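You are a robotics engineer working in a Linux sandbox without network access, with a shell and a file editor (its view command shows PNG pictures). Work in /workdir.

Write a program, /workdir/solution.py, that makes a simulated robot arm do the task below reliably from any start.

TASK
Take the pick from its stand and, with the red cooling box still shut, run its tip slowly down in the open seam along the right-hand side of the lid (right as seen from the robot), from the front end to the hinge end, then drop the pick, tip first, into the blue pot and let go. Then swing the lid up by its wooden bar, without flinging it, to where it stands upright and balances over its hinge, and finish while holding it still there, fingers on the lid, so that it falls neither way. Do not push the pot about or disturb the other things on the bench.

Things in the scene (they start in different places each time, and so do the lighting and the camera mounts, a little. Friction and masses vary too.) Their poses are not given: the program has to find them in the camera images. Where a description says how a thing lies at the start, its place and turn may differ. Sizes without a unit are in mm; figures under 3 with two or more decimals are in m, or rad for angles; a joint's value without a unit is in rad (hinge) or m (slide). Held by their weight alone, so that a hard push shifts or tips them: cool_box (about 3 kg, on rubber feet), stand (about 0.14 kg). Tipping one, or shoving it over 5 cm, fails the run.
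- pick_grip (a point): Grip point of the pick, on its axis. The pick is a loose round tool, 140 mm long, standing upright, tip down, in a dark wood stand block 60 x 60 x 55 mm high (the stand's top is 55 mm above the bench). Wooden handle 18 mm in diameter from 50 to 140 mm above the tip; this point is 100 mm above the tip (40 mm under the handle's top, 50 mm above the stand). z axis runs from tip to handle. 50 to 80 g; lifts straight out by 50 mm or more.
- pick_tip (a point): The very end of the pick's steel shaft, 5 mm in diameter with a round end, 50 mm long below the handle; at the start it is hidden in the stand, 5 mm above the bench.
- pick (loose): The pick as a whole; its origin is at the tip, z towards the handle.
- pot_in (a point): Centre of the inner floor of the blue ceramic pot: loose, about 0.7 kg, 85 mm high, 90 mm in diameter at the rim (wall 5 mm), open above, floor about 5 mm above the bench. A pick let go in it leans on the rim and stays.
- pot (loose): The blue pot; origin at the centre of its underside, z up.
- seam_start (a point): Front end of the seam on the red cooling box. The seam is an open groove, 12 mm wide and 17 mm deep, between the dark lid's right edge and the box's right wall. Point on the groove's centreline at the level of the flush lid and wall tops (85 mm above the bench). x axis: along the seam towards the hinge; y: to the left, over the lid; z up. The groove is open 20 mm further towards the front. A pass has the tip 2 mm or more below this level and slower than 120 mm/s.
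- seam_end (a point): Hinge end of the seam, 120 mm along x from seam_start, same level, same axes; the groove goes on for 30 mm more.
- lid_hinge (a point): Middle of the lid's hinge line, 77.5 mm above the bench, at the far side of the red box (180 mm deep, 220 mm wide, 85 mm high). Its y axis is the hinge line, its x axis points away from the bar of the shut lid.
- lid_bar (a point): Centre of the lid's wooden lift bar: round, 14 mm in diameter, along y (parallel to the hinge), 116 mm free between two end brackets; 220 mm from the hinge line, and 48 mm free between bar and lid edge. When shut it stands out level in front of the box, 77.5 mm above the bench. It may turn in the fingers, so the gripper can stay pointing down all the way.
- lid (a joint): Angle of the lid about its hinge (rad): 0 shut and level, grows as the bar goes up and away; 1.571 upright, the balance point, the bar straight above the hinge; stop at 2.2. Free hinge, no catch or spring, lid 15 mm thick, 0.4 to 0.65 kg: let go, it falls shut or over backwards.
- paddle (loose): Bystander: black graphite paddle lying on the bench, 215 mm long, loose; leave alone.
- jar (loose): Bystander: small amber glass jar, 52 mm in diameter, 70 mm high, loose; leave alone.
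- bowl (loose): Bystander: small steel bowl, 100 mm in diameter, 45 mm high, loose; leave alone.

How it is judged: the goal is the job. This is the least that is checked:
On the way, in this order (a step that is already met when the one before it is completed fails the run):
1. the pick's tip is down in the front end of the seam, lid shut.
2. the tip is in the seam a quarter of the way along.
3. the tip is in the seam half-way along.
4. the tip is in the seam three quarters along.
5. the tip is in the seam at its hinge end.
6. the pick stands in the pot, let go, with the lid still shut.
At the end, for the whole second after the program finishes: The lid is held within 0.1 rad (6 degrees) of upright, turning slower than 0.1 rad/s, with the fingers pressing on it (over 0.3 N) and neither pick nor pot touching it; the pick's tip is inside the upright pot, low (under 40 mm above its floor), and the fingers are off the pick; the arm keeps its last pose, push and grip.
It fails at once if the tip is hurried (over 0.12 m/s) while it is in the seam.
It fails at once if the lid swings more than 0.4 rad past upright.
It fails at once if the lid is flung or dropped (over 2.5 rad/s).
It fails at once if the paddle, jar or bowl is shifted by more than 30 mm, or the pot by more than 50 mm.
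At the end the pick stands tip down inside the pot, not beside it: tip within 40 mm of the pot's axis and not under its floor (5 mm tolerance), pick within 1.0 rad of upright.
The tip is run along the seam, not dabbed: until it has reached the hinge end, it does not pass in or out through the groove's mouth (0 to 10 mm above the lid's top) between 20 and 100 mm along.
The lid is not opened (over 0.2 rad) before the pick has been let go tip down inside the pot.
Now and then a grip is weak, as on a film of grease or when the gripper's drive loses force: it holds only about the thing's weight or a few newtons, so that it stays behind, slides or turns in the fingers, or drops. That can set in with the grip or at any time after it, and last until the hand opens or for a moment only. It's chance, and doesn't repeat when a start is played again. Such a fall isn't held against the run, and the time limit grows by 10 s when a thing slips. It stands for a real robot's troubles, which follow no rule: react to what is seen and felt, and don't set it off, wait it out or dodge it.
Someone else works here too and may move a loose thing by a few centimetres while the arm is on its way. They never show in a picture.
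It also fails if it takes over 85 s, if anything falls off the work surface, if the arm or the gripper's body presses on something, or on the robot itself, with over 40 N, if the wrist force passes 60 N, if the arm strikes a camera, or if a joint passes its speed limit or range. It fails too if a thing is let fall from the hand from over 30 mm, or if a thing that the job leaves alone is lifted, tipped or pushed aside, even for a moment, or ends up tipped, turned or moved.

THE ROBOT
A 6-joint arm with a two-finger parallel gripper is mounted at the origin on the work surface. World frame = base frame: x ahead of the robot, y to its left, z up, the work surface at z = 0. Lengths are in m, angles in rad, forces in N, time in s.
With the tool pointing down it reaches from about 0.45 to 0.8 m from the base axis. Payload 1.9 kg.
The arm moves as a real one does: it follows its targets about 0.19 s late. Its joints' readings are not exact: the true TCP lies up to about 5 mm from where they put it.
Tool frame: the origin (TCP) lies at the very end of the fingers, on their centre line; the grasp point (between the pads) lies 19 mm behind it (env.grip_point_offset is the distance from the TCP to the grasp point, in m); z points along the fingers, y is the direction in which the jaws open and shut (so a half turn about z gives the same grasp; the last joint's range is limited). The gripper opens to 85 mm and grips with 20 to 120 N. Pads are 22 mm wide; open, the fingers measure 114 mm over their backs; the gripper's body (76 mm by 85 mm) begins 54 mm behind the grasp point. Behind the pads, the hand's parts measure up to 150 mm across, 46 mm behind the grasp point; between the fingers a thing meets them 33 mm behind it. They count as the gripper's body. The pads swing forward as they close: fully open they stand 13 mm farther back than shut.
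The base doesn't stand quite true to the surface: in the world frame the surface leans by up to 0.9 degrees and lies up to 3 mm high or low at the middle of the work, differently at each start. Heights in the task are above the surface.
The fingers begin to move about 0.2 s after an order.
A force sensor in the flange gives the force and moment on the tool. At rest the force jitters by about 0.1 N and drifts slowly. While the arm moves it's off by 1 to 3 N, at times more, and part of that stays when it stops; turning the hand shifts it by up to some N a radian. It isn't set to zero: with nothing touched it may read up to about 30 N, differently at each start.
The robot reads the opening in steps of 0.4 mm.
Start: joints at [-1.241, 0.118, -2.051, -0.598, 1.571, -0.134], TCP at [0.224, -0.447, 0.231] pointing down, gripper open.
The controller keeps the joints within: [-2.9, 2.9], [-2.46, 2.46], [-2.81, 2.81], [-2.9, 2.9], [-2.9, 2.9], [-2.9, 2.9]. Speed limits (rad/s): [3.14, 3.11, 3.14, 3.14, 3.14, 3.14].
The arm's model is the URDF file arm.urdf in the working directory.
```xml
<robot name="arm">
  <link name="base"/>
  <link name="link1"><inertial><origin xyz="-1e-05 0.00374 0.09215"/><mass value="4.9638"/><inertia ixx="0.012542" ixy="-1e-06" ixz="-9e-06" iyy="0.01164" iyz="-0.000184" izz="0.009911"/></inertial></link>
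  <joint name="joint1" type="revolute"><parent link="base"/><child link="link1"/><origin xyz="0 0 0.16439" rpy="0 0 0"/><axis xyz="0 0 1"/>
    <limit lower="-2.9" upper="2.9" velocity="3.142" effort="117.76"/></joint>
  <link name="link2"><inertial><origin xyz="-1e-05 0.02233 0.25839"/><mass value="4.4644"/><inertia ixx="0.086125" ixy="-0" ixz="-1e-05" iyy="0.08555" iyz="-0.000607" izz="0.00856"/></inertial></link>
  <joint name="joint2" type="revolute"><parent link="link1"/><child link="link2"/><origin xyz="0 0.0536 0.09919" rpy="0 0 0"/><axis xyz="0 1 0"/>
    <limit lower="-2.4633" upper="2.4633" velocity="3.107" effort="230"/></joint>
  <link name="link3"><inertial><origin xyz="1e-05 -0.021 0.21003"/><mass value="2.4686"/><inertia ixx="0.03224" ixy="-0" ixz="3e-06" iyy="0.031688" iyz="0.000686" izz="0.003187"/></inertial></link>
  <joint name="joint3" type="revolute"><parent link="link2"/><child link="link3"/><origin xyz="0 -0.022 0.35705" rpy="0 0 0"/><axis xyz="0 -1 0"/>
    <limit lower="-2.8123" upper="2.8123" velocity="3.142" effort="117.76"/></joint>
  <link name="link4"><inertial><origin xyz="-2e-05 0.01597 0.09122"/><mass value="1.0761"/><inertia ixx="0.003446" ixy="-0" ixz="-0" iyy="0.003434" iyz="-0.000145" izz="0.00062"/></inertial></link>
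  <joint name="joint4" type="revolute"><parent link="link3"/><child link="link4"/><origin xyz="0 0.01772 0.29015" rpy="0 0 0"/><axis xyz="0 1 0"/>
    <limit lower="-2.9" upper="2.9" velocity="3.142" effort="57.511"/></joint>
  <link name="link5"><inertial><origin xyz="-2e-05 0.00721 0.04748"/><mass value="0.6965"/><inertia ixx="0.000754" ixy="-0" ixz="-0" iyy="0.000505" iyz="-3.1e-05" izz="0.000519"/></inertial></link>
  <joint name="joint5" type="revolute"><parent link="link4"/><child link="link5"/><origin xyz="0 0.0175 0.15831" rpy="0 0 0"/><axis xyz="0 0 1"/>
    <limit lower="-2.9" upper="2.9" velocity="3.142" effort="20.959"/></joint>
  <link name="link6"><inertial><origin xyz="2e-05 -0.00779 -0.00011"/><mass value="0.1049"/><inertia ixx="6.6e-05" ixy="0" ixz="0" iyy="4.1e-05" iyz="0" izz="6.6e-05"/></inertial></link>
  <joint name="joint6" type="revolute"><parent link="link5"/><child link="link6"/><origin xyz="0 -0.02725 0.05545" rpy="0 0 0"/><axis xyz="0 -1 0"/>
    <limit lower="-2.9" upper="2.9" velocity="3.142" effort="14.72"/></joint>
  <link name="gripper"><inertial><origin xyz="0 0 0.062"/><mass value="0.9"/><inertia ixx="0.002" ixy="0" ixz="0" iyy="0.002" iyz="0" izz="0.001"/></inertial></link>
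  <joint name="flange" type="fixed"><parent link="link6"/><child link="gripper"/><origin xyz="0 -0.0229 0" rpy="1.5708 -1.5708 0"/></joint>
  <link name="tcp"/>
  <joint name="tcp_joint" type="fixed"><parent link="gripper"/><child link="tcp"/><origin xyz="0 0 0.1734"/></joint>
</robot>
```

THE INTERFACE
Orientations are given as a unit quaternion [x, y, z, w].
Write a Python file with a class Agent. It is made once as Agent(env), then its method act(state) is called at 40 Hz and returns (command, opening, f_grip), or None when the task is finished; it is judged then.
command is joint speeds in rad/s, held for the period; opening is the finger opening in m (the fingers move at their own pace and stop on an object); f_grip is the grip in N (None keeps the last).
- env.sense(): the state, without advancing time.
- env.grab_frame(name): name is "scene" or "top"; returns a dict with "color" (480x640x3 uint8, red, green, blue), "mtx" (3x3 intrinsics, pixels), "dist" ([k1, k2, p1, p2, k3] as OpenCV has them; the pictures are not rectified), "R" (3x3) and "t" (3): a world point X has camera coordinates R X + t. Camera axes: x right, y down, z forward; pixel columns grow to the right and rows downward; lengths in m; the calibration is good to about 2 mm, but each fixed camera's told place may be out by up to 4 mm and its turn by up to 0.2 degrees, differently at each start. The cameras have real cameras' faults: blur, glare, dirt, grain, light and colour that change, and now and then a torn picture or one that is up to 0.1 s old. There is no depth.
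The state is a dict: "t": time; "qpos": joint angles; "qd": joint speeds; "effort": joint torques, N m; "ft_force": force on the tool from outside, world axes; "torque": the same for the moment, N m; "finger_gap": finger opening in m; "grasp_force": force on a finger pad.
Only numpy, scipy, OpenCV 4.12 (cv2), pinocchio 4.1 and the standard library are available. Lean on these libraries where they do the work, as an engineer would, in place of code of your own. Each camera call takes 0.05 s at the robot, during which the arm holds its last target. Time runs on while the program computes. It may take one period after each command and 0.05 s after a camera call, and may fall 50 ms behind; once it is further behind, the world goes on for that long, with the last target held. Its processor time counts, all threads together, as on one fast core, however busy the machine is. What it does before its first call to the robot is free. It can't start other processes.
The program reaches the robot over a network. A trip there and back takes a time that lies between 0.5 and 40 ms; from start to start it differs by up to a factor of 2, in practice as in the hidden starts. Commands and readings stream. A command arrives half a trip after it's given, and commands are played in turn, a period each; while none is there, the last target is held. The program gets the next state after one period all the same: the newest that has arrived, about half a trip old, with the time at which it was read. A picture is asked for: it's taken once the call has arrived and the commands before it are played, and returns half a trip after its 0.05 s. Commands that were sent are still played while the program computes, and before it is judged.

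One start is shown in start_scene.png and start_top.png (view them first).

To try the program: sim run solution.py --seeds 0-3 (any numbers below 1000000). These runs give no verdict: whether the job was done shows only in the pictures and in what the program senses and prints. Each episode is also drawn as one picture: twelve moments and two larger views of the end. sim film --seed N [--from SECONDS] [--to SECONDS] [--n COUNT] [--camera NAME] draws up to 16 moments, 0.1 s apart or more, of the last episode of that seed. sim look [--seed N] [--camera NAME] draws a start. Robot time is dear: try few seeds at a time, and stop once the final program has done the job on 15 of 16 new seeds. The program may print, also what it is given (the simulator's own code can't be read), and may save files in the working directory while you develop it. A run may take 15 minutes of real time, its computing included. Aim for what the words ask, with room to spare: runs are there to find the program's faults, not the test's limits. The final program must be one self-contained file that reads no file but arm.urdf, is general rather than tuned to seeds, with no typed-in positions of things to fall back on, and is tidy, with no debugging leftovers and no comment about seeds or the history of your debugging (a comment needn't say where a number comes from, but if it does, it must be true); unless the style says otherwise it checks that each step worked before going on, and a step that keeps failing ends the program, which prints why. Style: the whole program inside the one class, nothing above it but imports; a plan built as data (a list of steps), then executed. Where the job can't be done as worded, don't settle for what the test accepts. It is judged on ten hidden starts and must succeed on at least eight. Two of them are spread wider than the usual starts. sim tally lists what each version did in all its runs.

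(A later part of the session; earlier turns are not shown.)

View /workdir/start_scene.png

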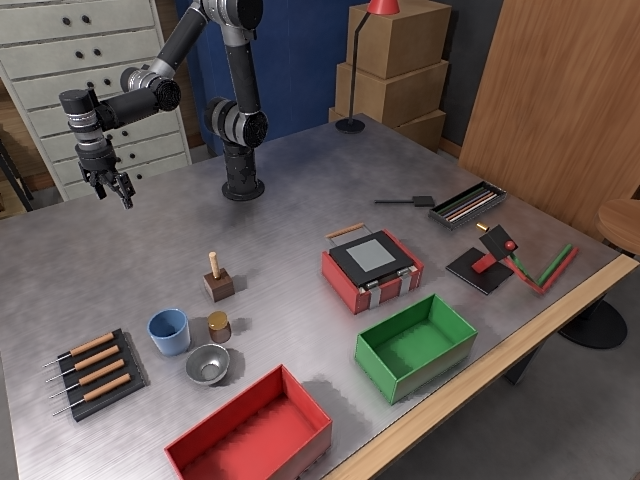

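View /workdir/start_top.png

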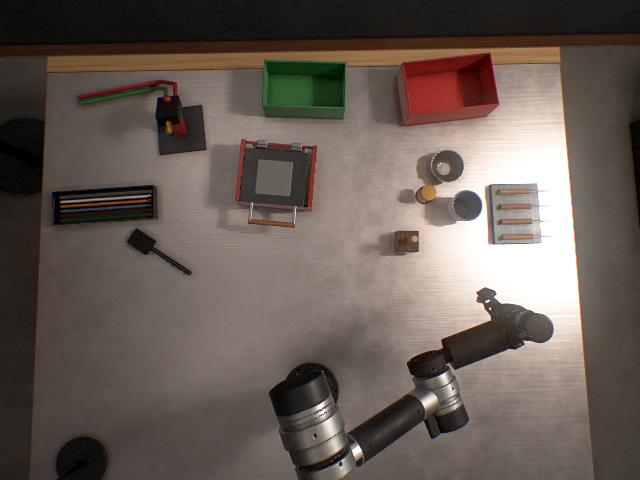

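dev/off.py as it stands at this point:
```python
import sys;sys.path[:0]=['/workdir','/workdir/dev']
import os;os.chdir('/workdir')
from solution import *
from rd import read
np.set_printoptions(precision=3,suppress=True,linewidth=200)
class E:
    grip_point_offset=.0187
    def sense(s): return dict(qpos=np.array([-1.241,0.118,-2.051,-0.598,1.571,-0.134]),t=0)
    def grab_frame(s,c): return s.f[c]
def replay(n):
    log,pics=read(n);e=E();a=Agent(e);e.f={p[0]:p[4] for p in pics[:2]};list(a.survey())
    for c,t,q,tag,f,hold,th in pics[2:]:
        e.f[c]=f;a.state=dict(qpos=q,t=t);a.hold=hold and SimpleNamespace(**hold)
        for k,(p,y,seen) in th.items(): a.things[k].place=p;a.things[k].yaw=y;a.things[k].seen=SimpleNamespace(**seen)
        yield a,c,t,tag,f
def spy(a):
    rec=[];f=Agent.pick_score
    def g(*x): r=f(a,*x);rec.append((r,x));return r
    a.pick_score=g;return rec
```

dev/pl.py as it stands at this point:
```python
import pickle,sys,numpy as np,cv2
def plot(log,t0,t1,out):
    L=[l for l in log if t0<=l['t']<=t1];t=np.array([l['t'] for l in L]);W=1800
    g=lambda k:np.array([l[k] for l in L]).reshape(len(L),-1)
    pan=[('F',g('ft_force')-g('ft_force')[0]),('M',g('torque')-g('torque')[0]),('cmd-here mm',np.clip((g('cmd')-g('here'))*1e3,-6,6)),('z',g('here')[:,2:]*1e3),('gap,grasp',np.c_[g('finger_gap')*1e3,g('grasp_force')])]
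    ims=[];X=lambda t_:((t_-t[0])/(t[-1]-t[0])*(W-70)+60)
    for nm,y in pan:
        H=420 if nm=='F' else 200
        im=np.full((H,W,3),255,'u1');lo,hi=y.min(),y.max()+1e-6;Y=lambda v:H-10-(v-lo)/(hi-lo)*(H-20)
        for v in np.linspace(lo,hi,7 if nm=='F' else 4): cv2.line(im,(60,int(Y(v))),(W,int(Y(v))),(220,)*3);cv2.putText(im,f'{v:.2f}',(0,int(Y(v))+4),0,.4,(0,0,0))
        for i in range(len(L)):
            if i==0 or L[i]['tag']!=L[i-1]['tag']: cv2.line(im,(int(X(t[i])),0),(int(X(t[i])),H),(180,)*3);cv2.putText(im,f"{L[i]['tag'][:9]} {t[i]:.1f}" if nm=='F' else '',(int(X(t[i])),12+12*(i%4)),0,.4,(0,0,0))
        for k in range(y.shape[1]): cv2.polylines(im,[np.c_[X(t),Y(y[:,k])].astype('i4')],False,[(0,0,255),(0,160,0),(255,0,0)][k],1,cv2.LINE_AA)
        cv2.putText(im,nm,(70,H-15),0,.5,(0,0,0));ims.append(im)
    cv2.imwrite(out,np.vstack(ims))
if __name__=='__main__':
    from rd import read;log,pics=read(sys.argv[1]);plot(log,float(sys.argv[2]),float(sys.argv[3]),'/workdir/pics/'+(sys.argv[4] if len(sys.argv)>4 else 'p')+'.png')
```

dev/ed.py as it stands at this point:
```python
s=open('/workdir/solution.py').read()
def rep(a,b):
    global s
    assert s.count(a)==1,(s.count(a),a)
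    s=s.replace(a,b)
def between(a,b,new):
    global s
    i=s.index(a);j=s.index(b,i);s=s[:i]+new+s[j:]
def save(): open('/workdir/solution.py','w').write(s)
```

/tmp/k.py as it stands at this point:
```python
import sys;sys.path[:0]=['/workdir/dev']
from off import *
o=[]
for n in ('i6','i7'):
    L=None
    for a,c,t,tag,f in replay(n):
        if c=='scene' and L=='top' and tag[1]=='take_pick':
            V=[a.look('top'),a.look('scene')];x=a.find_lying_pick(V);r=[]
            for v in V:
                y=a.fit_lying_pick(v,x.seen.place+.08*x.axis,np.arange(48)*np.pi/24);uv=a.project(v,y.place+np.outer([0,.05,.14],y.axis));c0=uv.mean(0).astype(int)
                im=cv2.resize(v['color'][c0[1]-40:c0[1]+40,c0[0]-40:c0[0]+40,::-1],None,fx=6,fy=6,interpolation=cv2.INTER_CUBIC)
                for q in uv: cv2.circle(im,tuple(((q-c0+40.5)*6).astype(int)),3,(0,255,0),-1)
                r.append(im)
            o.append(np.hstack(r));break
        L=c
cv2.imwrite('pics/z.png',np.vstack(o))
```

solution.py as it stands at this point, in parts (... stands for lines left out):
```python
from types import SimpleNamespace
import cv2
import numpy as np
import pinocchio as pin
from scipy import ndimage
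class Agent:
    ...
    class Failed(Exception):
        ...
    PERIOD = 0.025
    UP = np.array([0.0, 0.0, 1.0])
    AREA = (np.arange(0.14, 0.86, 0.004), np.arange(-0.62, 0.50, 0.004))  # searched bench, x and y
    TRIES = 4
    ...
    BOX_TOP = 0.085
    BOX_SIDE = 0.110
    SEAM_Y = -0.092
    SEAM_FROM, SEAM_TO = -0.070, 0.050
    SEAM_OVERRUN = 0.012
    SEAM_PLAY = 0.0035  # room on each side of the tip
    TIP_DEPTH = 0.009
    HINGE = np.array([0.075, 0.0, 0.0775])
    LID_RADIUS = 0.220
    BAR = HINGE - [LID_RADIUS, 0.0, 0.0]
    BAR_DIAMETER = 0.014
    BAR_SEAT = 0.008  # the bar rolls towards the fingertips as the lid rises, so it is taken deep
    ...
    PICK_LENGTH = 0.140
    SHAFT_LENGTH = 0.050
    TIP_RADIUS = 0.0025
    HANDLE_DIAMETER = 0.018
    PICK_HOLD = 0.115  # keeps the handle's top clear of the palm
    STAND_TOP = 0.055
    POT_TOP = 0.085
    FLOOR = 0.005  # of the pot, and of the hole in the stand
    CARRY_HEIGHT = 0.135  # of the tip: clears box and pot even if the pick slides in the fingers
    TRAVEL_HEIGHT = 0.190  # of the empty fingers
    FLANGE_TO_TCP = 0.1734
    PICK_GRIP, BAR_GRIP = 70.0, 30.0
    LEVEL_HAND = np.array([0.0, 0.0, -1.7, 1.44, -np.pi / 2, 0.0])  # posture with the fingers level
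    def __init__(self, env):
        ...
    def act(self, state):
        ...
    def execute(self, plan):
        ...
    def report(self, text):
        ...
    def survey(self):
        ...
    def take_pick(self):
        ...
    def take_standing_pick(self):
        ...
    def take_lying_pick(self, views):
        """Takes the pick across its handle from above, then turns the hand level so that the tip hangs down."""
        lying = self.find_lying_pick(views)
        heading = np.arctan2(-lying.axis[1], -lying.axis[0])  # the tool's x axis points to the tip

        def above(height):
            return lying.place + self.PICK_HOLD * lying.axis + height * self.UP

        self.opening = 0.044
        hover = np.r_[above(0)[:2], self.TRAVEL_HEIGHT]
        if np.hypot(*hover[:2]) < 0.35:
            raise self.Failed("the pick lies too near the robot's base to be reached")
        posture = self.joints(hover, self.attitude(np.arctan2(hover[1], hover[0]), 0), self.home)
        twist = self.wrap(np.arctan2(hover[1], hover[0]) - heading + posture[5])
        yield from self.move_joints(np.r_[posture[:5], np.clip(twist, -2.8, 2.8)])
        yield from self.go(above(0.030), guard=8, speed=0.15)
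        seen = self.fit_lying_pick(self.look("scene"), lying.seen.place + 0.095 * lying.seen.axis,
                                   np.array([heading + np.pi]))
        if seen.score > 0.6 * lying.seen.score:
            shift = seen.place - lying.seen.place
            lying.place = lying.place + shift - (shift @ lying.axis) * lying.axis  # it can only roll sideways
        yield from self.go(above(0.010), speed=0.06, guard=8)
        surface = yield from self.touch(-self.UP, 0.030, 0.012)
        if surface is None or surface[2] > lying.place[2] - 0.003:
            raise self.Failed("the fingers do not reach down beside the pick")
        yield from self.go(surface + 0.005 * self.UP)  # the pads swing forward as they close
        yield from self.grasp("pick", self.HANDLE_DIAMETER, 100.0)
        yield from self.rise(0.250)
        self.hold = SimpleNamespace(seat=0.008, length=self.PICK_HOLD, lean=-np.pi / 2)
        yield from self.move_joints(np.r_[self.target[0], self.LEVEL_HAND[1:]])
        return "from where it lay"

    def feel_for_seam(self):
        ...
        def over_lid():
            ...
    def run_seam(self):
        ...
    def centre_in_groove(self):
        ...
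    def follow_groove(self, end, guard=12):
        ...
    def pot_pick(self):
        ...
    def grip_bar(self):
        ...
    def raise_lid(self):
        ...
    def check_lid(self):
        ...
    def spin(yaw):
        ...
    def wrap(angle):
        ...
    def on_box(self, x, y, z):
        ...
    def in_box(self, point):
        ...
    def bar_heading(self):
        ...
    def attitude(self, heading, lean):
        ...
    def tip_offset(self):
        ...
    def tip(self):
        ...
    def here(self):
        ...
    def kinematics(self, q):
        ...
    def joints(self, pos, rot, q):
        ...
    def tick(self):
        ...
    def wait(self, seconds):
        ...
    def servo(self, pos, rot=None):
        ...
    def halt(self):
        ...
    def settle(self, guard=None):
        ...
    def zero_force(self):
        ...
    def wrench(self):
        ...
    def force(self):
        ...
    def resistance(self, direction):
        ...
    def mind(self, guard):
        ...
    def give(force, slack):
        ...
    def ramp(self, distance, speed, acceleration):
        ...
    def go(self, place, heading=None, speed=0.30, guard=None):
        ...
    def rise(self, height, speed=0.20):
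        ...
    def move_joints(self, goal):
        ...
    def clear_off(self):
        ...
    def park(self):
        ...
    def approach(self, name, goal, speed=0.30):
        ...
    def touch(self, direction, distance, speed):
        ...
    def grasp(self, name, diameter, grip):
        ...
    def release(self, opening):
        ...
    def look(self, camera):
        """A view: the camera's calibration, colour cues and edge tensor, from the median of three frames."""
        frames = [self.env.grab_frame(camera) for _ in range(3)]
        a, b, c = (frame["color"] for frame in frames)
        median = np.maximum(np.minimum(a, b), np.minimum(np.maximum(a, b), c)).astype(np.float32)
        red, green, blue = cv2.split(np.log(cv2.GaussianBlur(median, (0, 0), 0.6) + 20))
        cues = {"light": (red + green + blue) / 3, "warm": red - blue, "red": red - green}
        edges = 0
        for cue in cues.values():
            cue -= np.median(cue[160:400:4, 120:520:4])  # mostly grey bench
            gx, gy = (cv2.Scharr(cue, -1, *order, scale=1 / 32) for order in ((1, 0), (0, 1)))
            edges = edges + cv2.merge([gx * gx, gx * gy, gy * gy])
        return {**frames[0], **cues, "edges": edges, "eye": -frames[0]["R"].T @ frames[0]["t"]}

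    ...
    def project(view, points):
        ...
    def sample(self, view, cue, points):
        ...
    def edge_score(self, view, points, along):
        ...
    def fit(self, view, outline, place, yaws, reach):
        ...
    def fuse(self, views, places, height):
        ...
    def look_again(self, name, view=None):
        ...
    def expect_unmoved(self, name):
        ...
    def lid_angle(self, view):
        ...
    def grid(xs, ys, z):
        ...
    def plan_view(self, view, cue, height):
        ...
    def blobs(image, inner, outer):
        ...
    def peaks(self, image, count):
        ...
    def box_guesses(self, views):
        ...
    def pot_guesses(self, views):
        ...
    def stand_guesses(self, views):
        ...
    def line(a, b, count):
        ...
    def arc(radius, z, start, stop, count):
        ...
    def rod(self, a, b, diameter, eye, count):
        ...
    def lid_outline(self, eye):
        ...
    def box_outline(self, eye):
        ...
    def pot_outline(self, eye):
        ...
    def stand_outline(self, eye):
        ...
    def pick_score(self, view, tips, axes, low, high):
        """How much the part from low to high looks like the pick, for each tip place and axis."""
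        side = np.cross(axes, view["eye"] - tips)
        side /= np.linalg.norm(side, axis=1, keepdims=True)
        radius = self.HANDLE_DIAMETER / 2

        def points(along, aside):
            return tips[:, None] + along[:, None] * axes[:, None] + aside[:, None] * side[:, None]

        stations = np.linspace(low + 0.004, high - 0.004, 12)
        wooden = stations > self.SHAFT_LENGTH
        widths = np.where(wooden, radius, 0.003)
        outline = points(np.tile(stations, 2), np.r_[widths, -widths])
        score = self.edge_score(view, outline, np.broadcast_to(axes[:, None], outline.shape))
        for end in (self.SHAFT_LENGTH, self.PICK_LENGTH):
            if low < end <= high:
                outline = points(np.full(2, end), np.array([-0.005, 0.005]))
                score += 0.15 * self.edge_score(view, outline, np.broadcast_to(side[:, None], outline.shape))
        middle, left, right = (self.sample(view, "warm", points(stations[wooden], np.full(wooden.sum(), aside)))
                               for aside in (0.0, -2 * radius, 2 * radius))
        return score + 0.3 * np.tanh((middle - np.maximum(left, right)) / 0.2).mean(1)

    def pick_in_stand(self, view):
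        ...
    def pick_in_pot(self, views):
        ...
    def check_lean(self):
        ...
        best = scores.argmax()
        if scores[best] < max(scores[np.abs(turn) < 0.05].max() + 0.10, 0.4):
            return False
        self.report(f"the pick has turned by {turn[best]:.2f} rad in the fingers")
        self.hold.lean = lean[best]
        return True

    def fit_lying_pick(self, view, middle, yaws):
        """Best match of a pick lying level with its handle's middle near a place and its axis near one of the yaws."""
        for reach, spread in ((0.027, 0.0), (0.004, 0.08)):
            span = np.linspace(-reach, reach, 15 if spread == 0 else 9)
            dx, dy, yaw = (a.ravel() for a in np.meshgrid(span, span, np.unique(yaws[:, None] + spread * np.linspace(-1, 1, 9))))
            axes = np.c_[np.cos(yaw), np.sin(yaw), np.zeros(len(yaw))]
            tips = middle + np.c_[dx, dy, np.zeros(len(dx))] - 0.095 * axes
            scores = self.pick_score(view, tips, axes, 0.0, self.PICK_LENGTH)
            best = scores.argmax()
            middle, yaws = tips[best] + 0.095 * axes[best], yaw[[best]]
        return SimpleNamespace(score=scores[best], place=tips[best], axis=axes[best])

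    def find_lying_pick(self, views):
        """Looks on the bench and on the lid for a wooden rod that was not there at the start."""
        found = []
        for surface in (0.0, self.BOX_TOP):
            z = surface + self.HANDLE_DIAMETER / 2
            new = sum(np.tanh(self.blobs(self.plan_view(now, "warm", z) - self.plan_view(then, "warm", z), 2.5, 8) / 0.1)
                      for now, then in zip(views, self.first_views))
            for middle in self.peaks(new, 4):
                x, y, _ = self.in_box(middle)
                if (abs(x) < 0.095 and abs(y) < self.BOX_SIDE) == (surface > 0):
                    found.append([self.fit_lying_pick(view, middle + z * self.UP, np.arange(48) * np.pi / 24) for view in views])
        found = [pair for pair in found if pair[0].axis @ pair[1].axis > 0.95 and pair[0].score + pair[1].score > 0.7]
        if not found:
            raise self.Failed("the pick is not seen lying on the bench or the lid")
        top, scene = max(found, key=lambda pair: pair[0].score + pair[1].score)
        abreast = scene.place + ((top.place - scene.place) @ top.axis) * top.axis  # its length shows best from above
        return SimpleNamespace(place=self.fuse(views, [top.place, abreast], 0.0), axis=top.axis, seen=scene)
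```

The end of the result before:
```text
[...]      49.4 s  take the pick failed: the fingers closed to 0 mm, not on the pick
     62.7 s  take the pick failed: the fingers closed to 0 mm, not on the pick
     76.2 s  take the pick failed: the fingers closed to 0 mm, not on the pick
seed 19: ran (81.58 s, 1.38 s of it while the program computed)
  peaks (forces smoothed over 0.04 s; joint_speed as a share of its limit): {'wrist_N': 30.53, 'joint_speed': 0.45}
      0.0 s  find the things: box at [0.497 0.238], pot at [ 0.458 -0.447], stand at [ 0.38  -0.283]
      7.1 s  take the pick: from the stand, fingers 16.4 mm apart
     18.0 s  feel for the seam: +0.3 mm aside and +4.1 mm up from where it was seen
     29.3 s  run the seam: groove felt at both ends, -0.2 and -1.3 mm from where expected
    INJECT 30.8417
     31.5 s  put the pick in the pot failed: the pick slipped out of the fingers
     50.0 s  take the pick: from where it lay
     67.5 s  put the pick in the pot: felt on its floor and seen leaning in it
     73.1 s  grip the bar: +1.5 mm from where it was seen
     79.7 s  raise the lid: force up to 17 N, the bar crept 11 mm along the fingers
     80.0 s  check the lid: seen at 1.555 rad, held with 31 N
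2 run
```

```bash
cd /workdir; cat > /tmp/k.py <<'E'
import sys;sys.path[:0]=['/workdir/dev']
from off import *
o=[]
for n in ('j18','j19'):
    L=None;x=None;k=0
    for a,c,t,tag,f in replay(n):
        if c=='scene' and tag[1]=='take_pick' and t>20:
            V=[a.look('top'),a.look('scene')]
            if L=='top': x=a.find_lying_pick(V);print(n,t,x)
            else: V=V[1:];print(a.fit_lying_pick(V[0],x.seen.place+.095*x.seen.axis,np.array([np.arctan2(x.axis[1],x.axis[0])])),a.kinematics(a.state['qpos'])[0])
            for v in V:
                uv=a.project(v,x.place+np.outer([0,.05,.14],x.axis));c0=uv.mean(0).astype(int)
                im=cv2.resize(v['color'][c0[1]-50:c0[1]+50,c0[0]-50:c0[0]+50,::-1],None,fx=5,fy=5,interpolation=cv2.INTER_CUBIC)
                for q in uv: cv2.circle(im,tuple(((q-c0+50.5)*5).astype(int)),3,(0,255,0),-1)
                o.append(im);k+=1
            if k==6: break
        L=c
cv2.imwrite('pics/z.png',np.vstack([np.hstack(o[k:k+3]) for k in (0,3,6)]))
E
python /tmp/k.py; cd dev; python pl.py j18 40 52
```

View /workdir/pics/z.png

View /workdir/pics/p.png

```text
j18 40.0333 namespace(place=array([0.616, 0.022, 0.094]), axis=array([-0.98,  0.2 ,  0.  ]), seen=namespace(score=np.float32(0.5960482), place=array([0.632, 0.02 , 0.094]), axis=array([-0.996,  0.091,  0.   ])))
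namespace(score=np.float32(0.46296892), place=array([0.631, 0.009, 0.094]), axis=array([-0.971,  0.239,  0.   ])) [0.504 0.044 0.125]
j18 53.4417 namespace(place=array([0.613, 0.021, 0.094]), axis=array([-0.976,  0.22 ,  0.   ]), seen=namespace(score=np.float32(0.5938131), place=array([0.633, 0.019, 0.094]), axis=array([-0.996,  0.091,  0.   ])))
namespace(score=np.float32(0.4462287), place=array([0.631, 0.009, 0.094]), axis=array([-0.971,  0.239,  0.   ])) [0.504 0.044 0.126]
j19 34.2917 namespace(place=array([0.52 , 0.009, 0.012]), axis=array([-0.091, -0.996,  0.   ]), seen=namespace(score=np.float32(0.6676685), place=array([0.511, 0.011, 0.009]), axis=array([-0.04 , -0.999,  0.   ])))
namespace(score=np.float32(0.6494272), place=array([0.517, 0.009, 0.009]), axis=array([-0.071, -0.997,  0.   ])) [ 0.51  -0.106  0.044]
namespace(score=np.float32(0.04168494), place=array([0.507, 0.037, 0.009]), axis=array([-0.17 , -0.985,  0.   ])) [ 0.506 -0.104  0.371]
```

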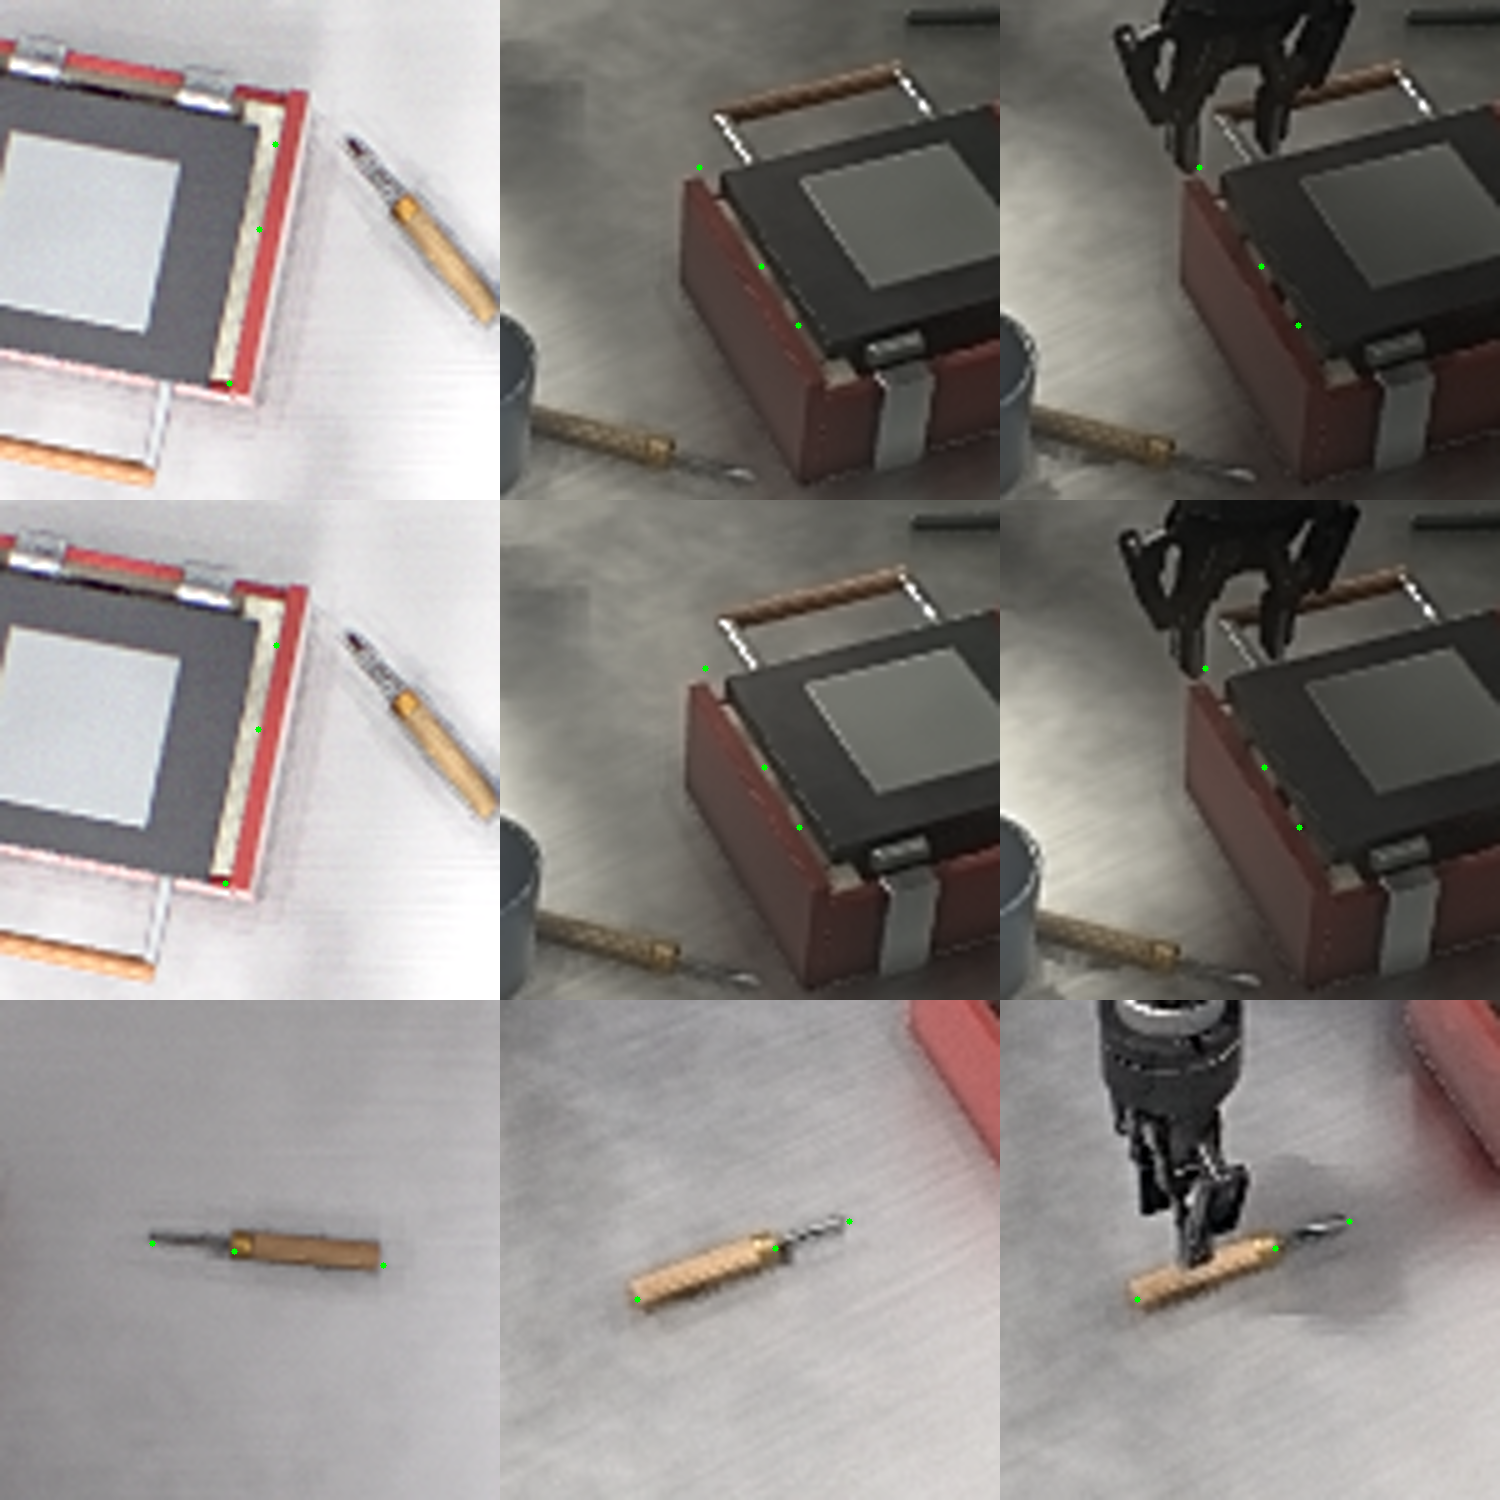

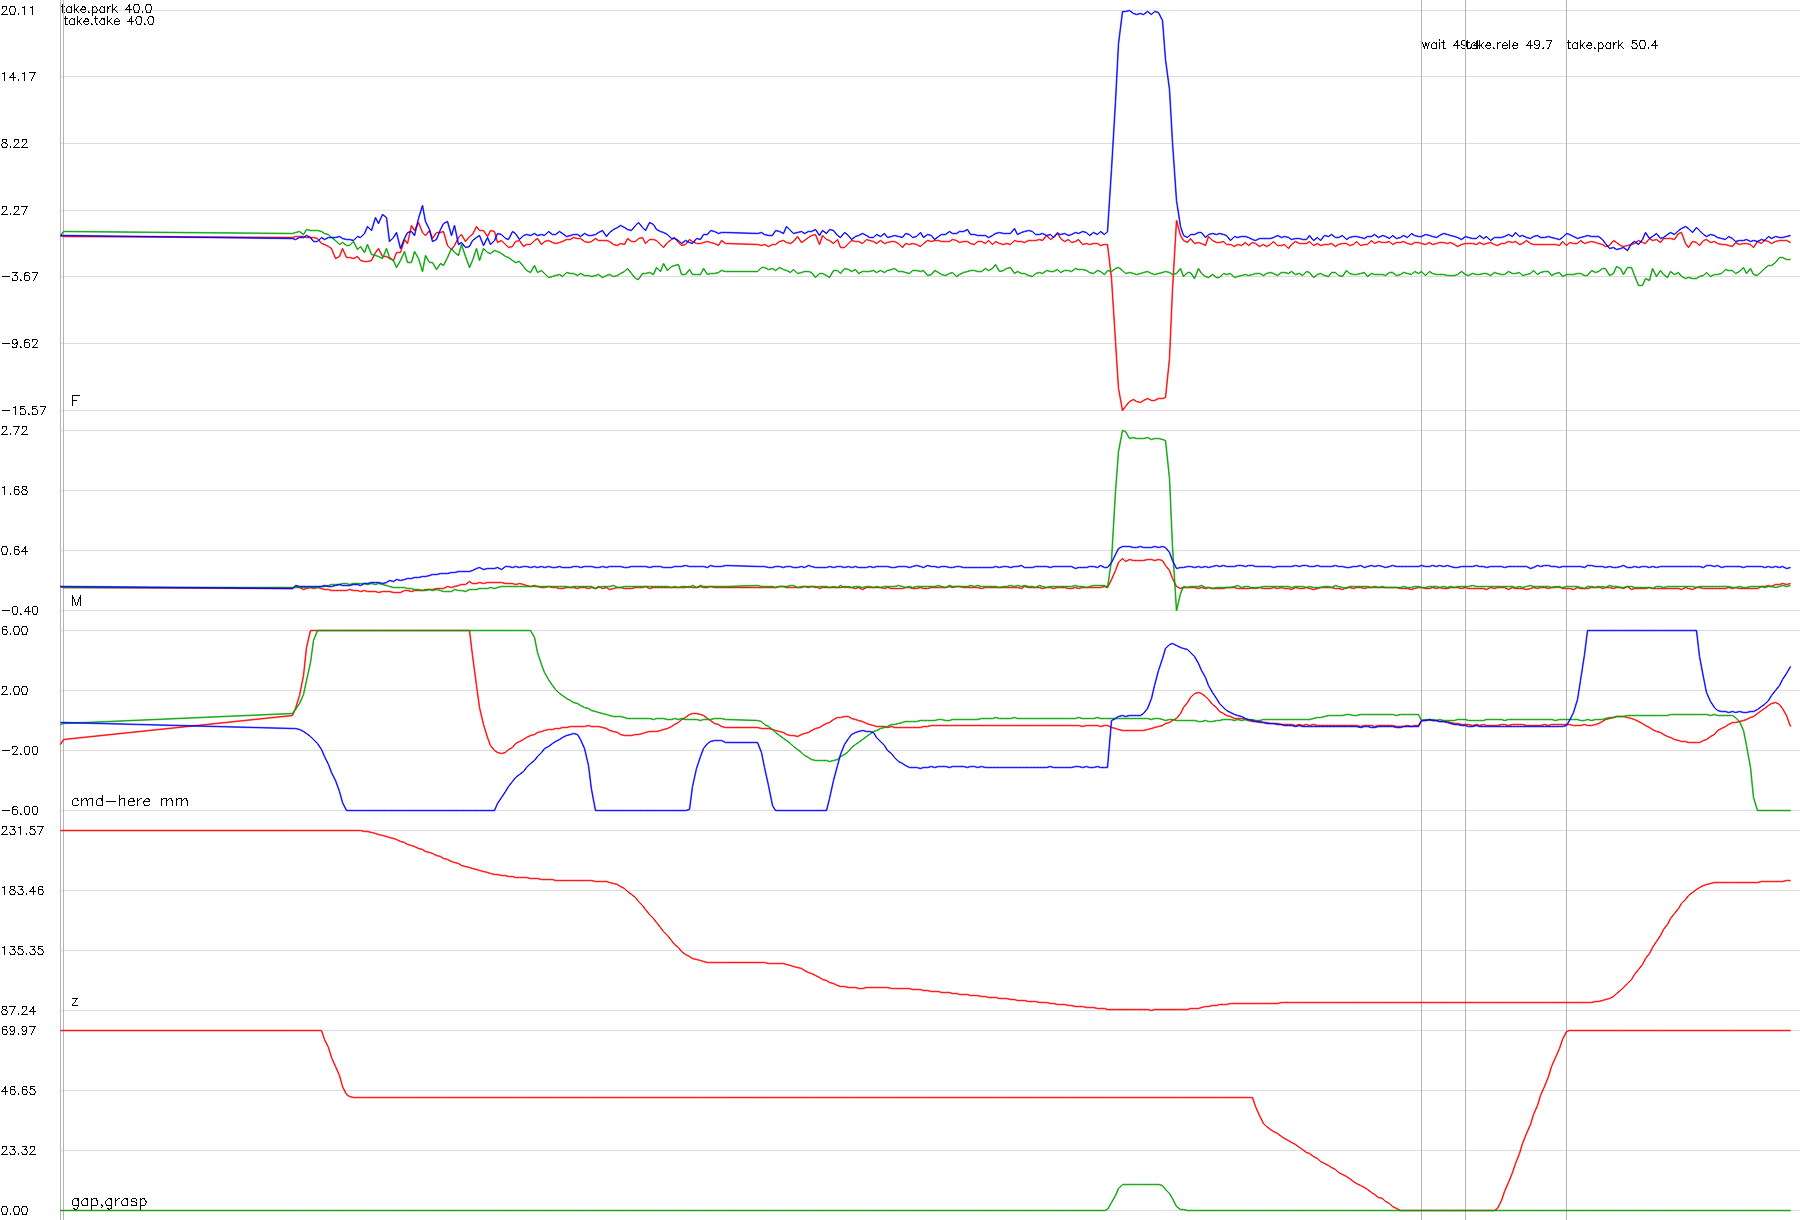

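```bash
cd /workdir/dev; python - <<'E'
from ed import *
rep('''        return {**frames[0], **cues,''','''        cues["wood"] = np.minimum(cues["warm"], 2.5 * (cues["warm"] - cues["red"]))  # warm, but not red
        return {**frames[0], **cues,''')
rep('self.sample(view, "warm", points(','self.sample(view, "wood", points(')
between('    def find_lying_pick','        abreast =','''    def find_lying_pick(self, views):
        """Looks on the bench and on the lid for a wooden rod that was not there at the start."""
        yaws = np.arange(48) * np.pi / 24
        found = []
        for surface in (0.0, self.BOX_TOP):
            z = surface + self.HANDLE_DIAMETER / 2
            gains = [self.plan_view(now, "wood", z) - self.plan_view(then, "wood", z)
                     for now, then in zip(views, self.first_views)]
            for middle in self.peaks(sum(np.tanh(self.blobs(gain, 2.5, 8) / 0.1) for gain in gains), 6):
                x, y, _ = self.in_box(middle)
                on_lid = abs(x) < 0.095 and abs(y) < self.BOX_SIDE
                by_bar = abs(x - self.BAR[0]) < 0.030 and abs(y) < 0.080
                if on_lid != (surface > 0) or by_bar:
                    continue
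                top = self.fit_lying_pick(views[0], middle + z * self.UP, yaws)
                if top.score > 0.4:
                    heading = np.array([np.arctan2(top.axis[1], top.axis[0])])
                    found.append((top, self.fit_lying_pick(views[1], top.middle, heading)))
        if not found:
            raise self.Failed("the pick is not seen lying on the bench or the lid")
        top, scene = max(found, key=lambda pair: pair[0].score + pair[1].score)
        if scene.score < 0.25:  # hidden from the side
            return SimpleNamespace(place=top.place, axis=top.axis, seen=None)
''')
between('    def fit_lying_pick','    def find_lying_pick','''    def fit_lying_pick(self, view, middle, yaws):
        """Best match of a pick lying level, its handle's middle near a place and its axis near one of the yaws."""
        to_middle = (self.SHAFT_LENGTH + self.PICK_LENGTH) / 2
        for span in (np.linspace(-0.027, 0.027, 15), np.linspace(-0.004, 0.004, 9)):
            dx, dy, yaw = (a.ravel() for a in np.meshgrid(span, span, yaws))
            axes = np.c_[np.cos(yaw), np.sin(yaw), np.zeros(len(yaw))]
            tips = middle + np.c_[dx, dy, np.zeros(len(dx))] - to_middle * axes
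            scores = self.pick_score(view, tips, axes, 0.0, self.PICK_LENGTH)
            best = scores.argmax()
            middle, yaws = tips[best] + to_middle * axes[best], yaw[best] + np.linspace(-0.08, 0.08, 9)
        return SimpleNamespace(score=scores[best], place=tips[best], axis=axes[best], middle=middle)

''')
between('        seen = self.fit_lying_pick(self.look','        yield from self.go(above(0.010)','''        if lying.seen:
            seen = self.fit_lying_pick(self.look("scene"), lying.seen.middle, np.array([heading + np.pi]))
            if seen.score > 0.7 * lying.seen.score:
                shift = seen.middle - lying.seen.middle
                lying.place = lying.place + shift - (shift @ lying.axis) * lying.axis  # it rolls only sideways
''')
save()
E
cd ..; cat > /tmp/k.py <<'E'
import sys;sys.path[:0]=['/workdir/dev']
from off import *
import pickle
for n in sys.argv[1:]:
    L=None;out=[]
    for a,c,t,tag,f in replay(n):
        a.report=lambda x:out.append(x)
        if c=='scene':
            if L=='top':
                V=[a.look('top'),a.look('scene')];rec=spy(a);a.pick_in_pot(V);a.pick_in_pot(a.first_views);a.pick_in_stand(V[1]);a.pick_in_stand(a.first_views[1]);print(n,tag[1],'pot+,pot-,stand-,stand+',np.array([r[0].max() for r in rec]),end=' ')
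                try: x=a.find_lying_pick(V);print(x.place,x.axis,x.seen and x.seen.score,a.fit_lying_pick(V[0],x.place+.095*x.axis,np.arange(48)*np.pi/24).score)
                except a.Failed as e: print('none lying')
            elif a.hold and tag[1]!='take_pick' and 'touch' not in tag and not(tag[1]=='pot_pick' and 'approach' in tag): a.check_lean()
        L=c
    if out: print(out)
E
python /tmp/k.py i6 i7 j16 j18 j19 r{8,9,10,11,12,13,14,15}
```

```text
i6 take_pick pot+,pot-,stand-,stand+ [ 0.326  0.142  0.231  0.093 -0.289  0.729] [ 0.504 -0.002  0.095] [0.131 0.991 0.   ] 0.7135358 1.0232595
i6 take_pick pot+,pot-,stand-,stand+ [ 0.169  0.109  0.231  0.093 -0.293  0.729] [ 0.498 -0.001  0.095] [0.131 0.991 0.   ] 0.73193306 1.0297552
i6 pot_pick pot+,pot-,stand-,stand+ [ 0.774  0.834  0.231  0.093 -0.258  0.729] [ 0.518 -0.719  0.014] [0. 1. 0.] 0.84167486 0.8287414
i7 take_pick pot+,pot-,stand-,stand+ [ 0.318  0.29   0.332  0.29  -0.177  0.698] [0.286 0.045 0.009] [-0.625  0.781  0.   ] 0.62615186 0.9022404
i7 take_pick pot+,pot-,stand-,stand+ [ 0.32   0.297  0.332  0.29  -0.181  0.698] [0.286 0.046 0.009] [-0.625  0.781  0.   ] 0.62467223 0.9058031
i7 take_pick pot+,pot-,stand-,stand+ [ 0.24   0.293  0.332  0.29  -0.178  0.698] [0.286 0.045 0.009] [-0.625  0.781  0.   ] 0.6260121 0.90019464
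i7 take_pick pot+,pot-,stand-,stand+ [ 0.332  0.287  0.332  0.29  -0.179  0.698] [0.286 0.045 0.009] [-0.625  0.781  0.   ] 0.62644994 0.9028176
j16 take_pick pot+,pot-,stand-,stand+ [0.22  0.104 0.372 0.125 0.59  0.605] [ 0.645 -0.115  0.094] [-0.02  1.    0.  ] None 0.52315134
j16 pot_pick pot+,pot-,stand-,stand+ [ 0.745  0.777  0.372  0.125 -0.045  0.605] none lying
j18 take_pick pot+,pot-,stand-,stand+ [ 0.129  0.123  0.02   0.11  -0.054  0.612] [ 0.489 -0.139  0.008] [0.768 0.64  0.   ] 0.5663962 0.8321023
j18 take_pick pot+,pot-,stand-,stand+ [ 0.18   0.128  0.02   0.11  -0.043  0.612] [ 0.489 -0.139  0.008] [0.768 0.64  0.   ] 0.56233066 0.8216621
j18 take_pick pot+,pot-,stand-,stand+ [ 0.069  0.109  0.02   0.11  -0.048  0.612] [ 0.489 -0.139  0.008] [0.768 0.64  0.   ] 0.563933 0.8261539
j18 take_pick pot+,pot-,stand-,stand+ [ 0.086  0.106  0.02   0.11  -0.031  0.612] [ 0.489 -0.139  0.008] [0.768 0.64  0.   ] 0.5659463 0.8210294
j19 take_pick pot+,pot-,stand-,stand+ [ 0.314  0.116  0.328  0.063 -0.193  0.653] [0.52  0.008 0.012] [-0.091 -0.996  0.   ] 0.6681768 0.94321024
j19 pot_pick pot+,pot-,stand-,stand+ [ 0.637  0.804  0.328  0.063 -0.193  0.653] [ 0.572 -0.435  0.009] [-0.978 -0.209  0.   ] None 0.4770069
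r8 pot_pick pot+,pot-,stand-,stand+ [ 0.708  0.875  0.478  0.097 -0.201  0.674] [ 0.297 -0.423  0.009] [0.976 0.22  0.   ] None 0.5339478
r9 pot_pick pot+,pot-,stand-,stand+ [ 0.827  0.882  0.438  0.109 -0.316  0.651] [ 0.681 -0.042  0.094] [-0.998 -0.06   0.   ] 0.4151763 0.5620768
r10 pot_pick pot+,pot-,stand-,stand+ [ 0.828  0.84   0.16   0.143 -0.102  0.7  ] [ 0.4   -0.128  0.009] [ 0.278 -0.961  0.   ] None 0.49723
r11 pot_pick pot+,pot-,stand-,stand+ [ 0.737  0.951  0.376  0.209 -0.05   0.772] [0.534 0.588 0.013] [ 0.15  -0.989  0.   ] 0.68381774 0.7117972
r12 pot_pick pot+,pot-,stand-,stand+ [ 0.898  0.801 -0.074  0.164 -0.215  0.662] [ 0.338 -0.061  0.009] [ 0.429 -0.903  0.   ] None 0.54508007
r13 pot_pick pot+,pot-,stand-,stand+ [ 0.857  0.935  0.312  0.074 -0.248  0.653] [ 0.624 -0.095  0.093] [0.04  0.999 0.   ] 0.4465568 0.47874862
r14 pot_pick pot+,pot-,stand-,stand+ [ 0.845  0.936  0.287  0.306 -0.145  0.709] [0.652 0.047 0.092] [-0.239  0.971  0.   ] 0.42810285 0.60997003
r15 pot_pick pot+,pot-,stand-,stand+ [ 0.765  0.793  0.335  0.101 -0.061  0.599] [0.324 0.136 0.009] [-0.998 -0.06   0.   ] None 0.49317113
```

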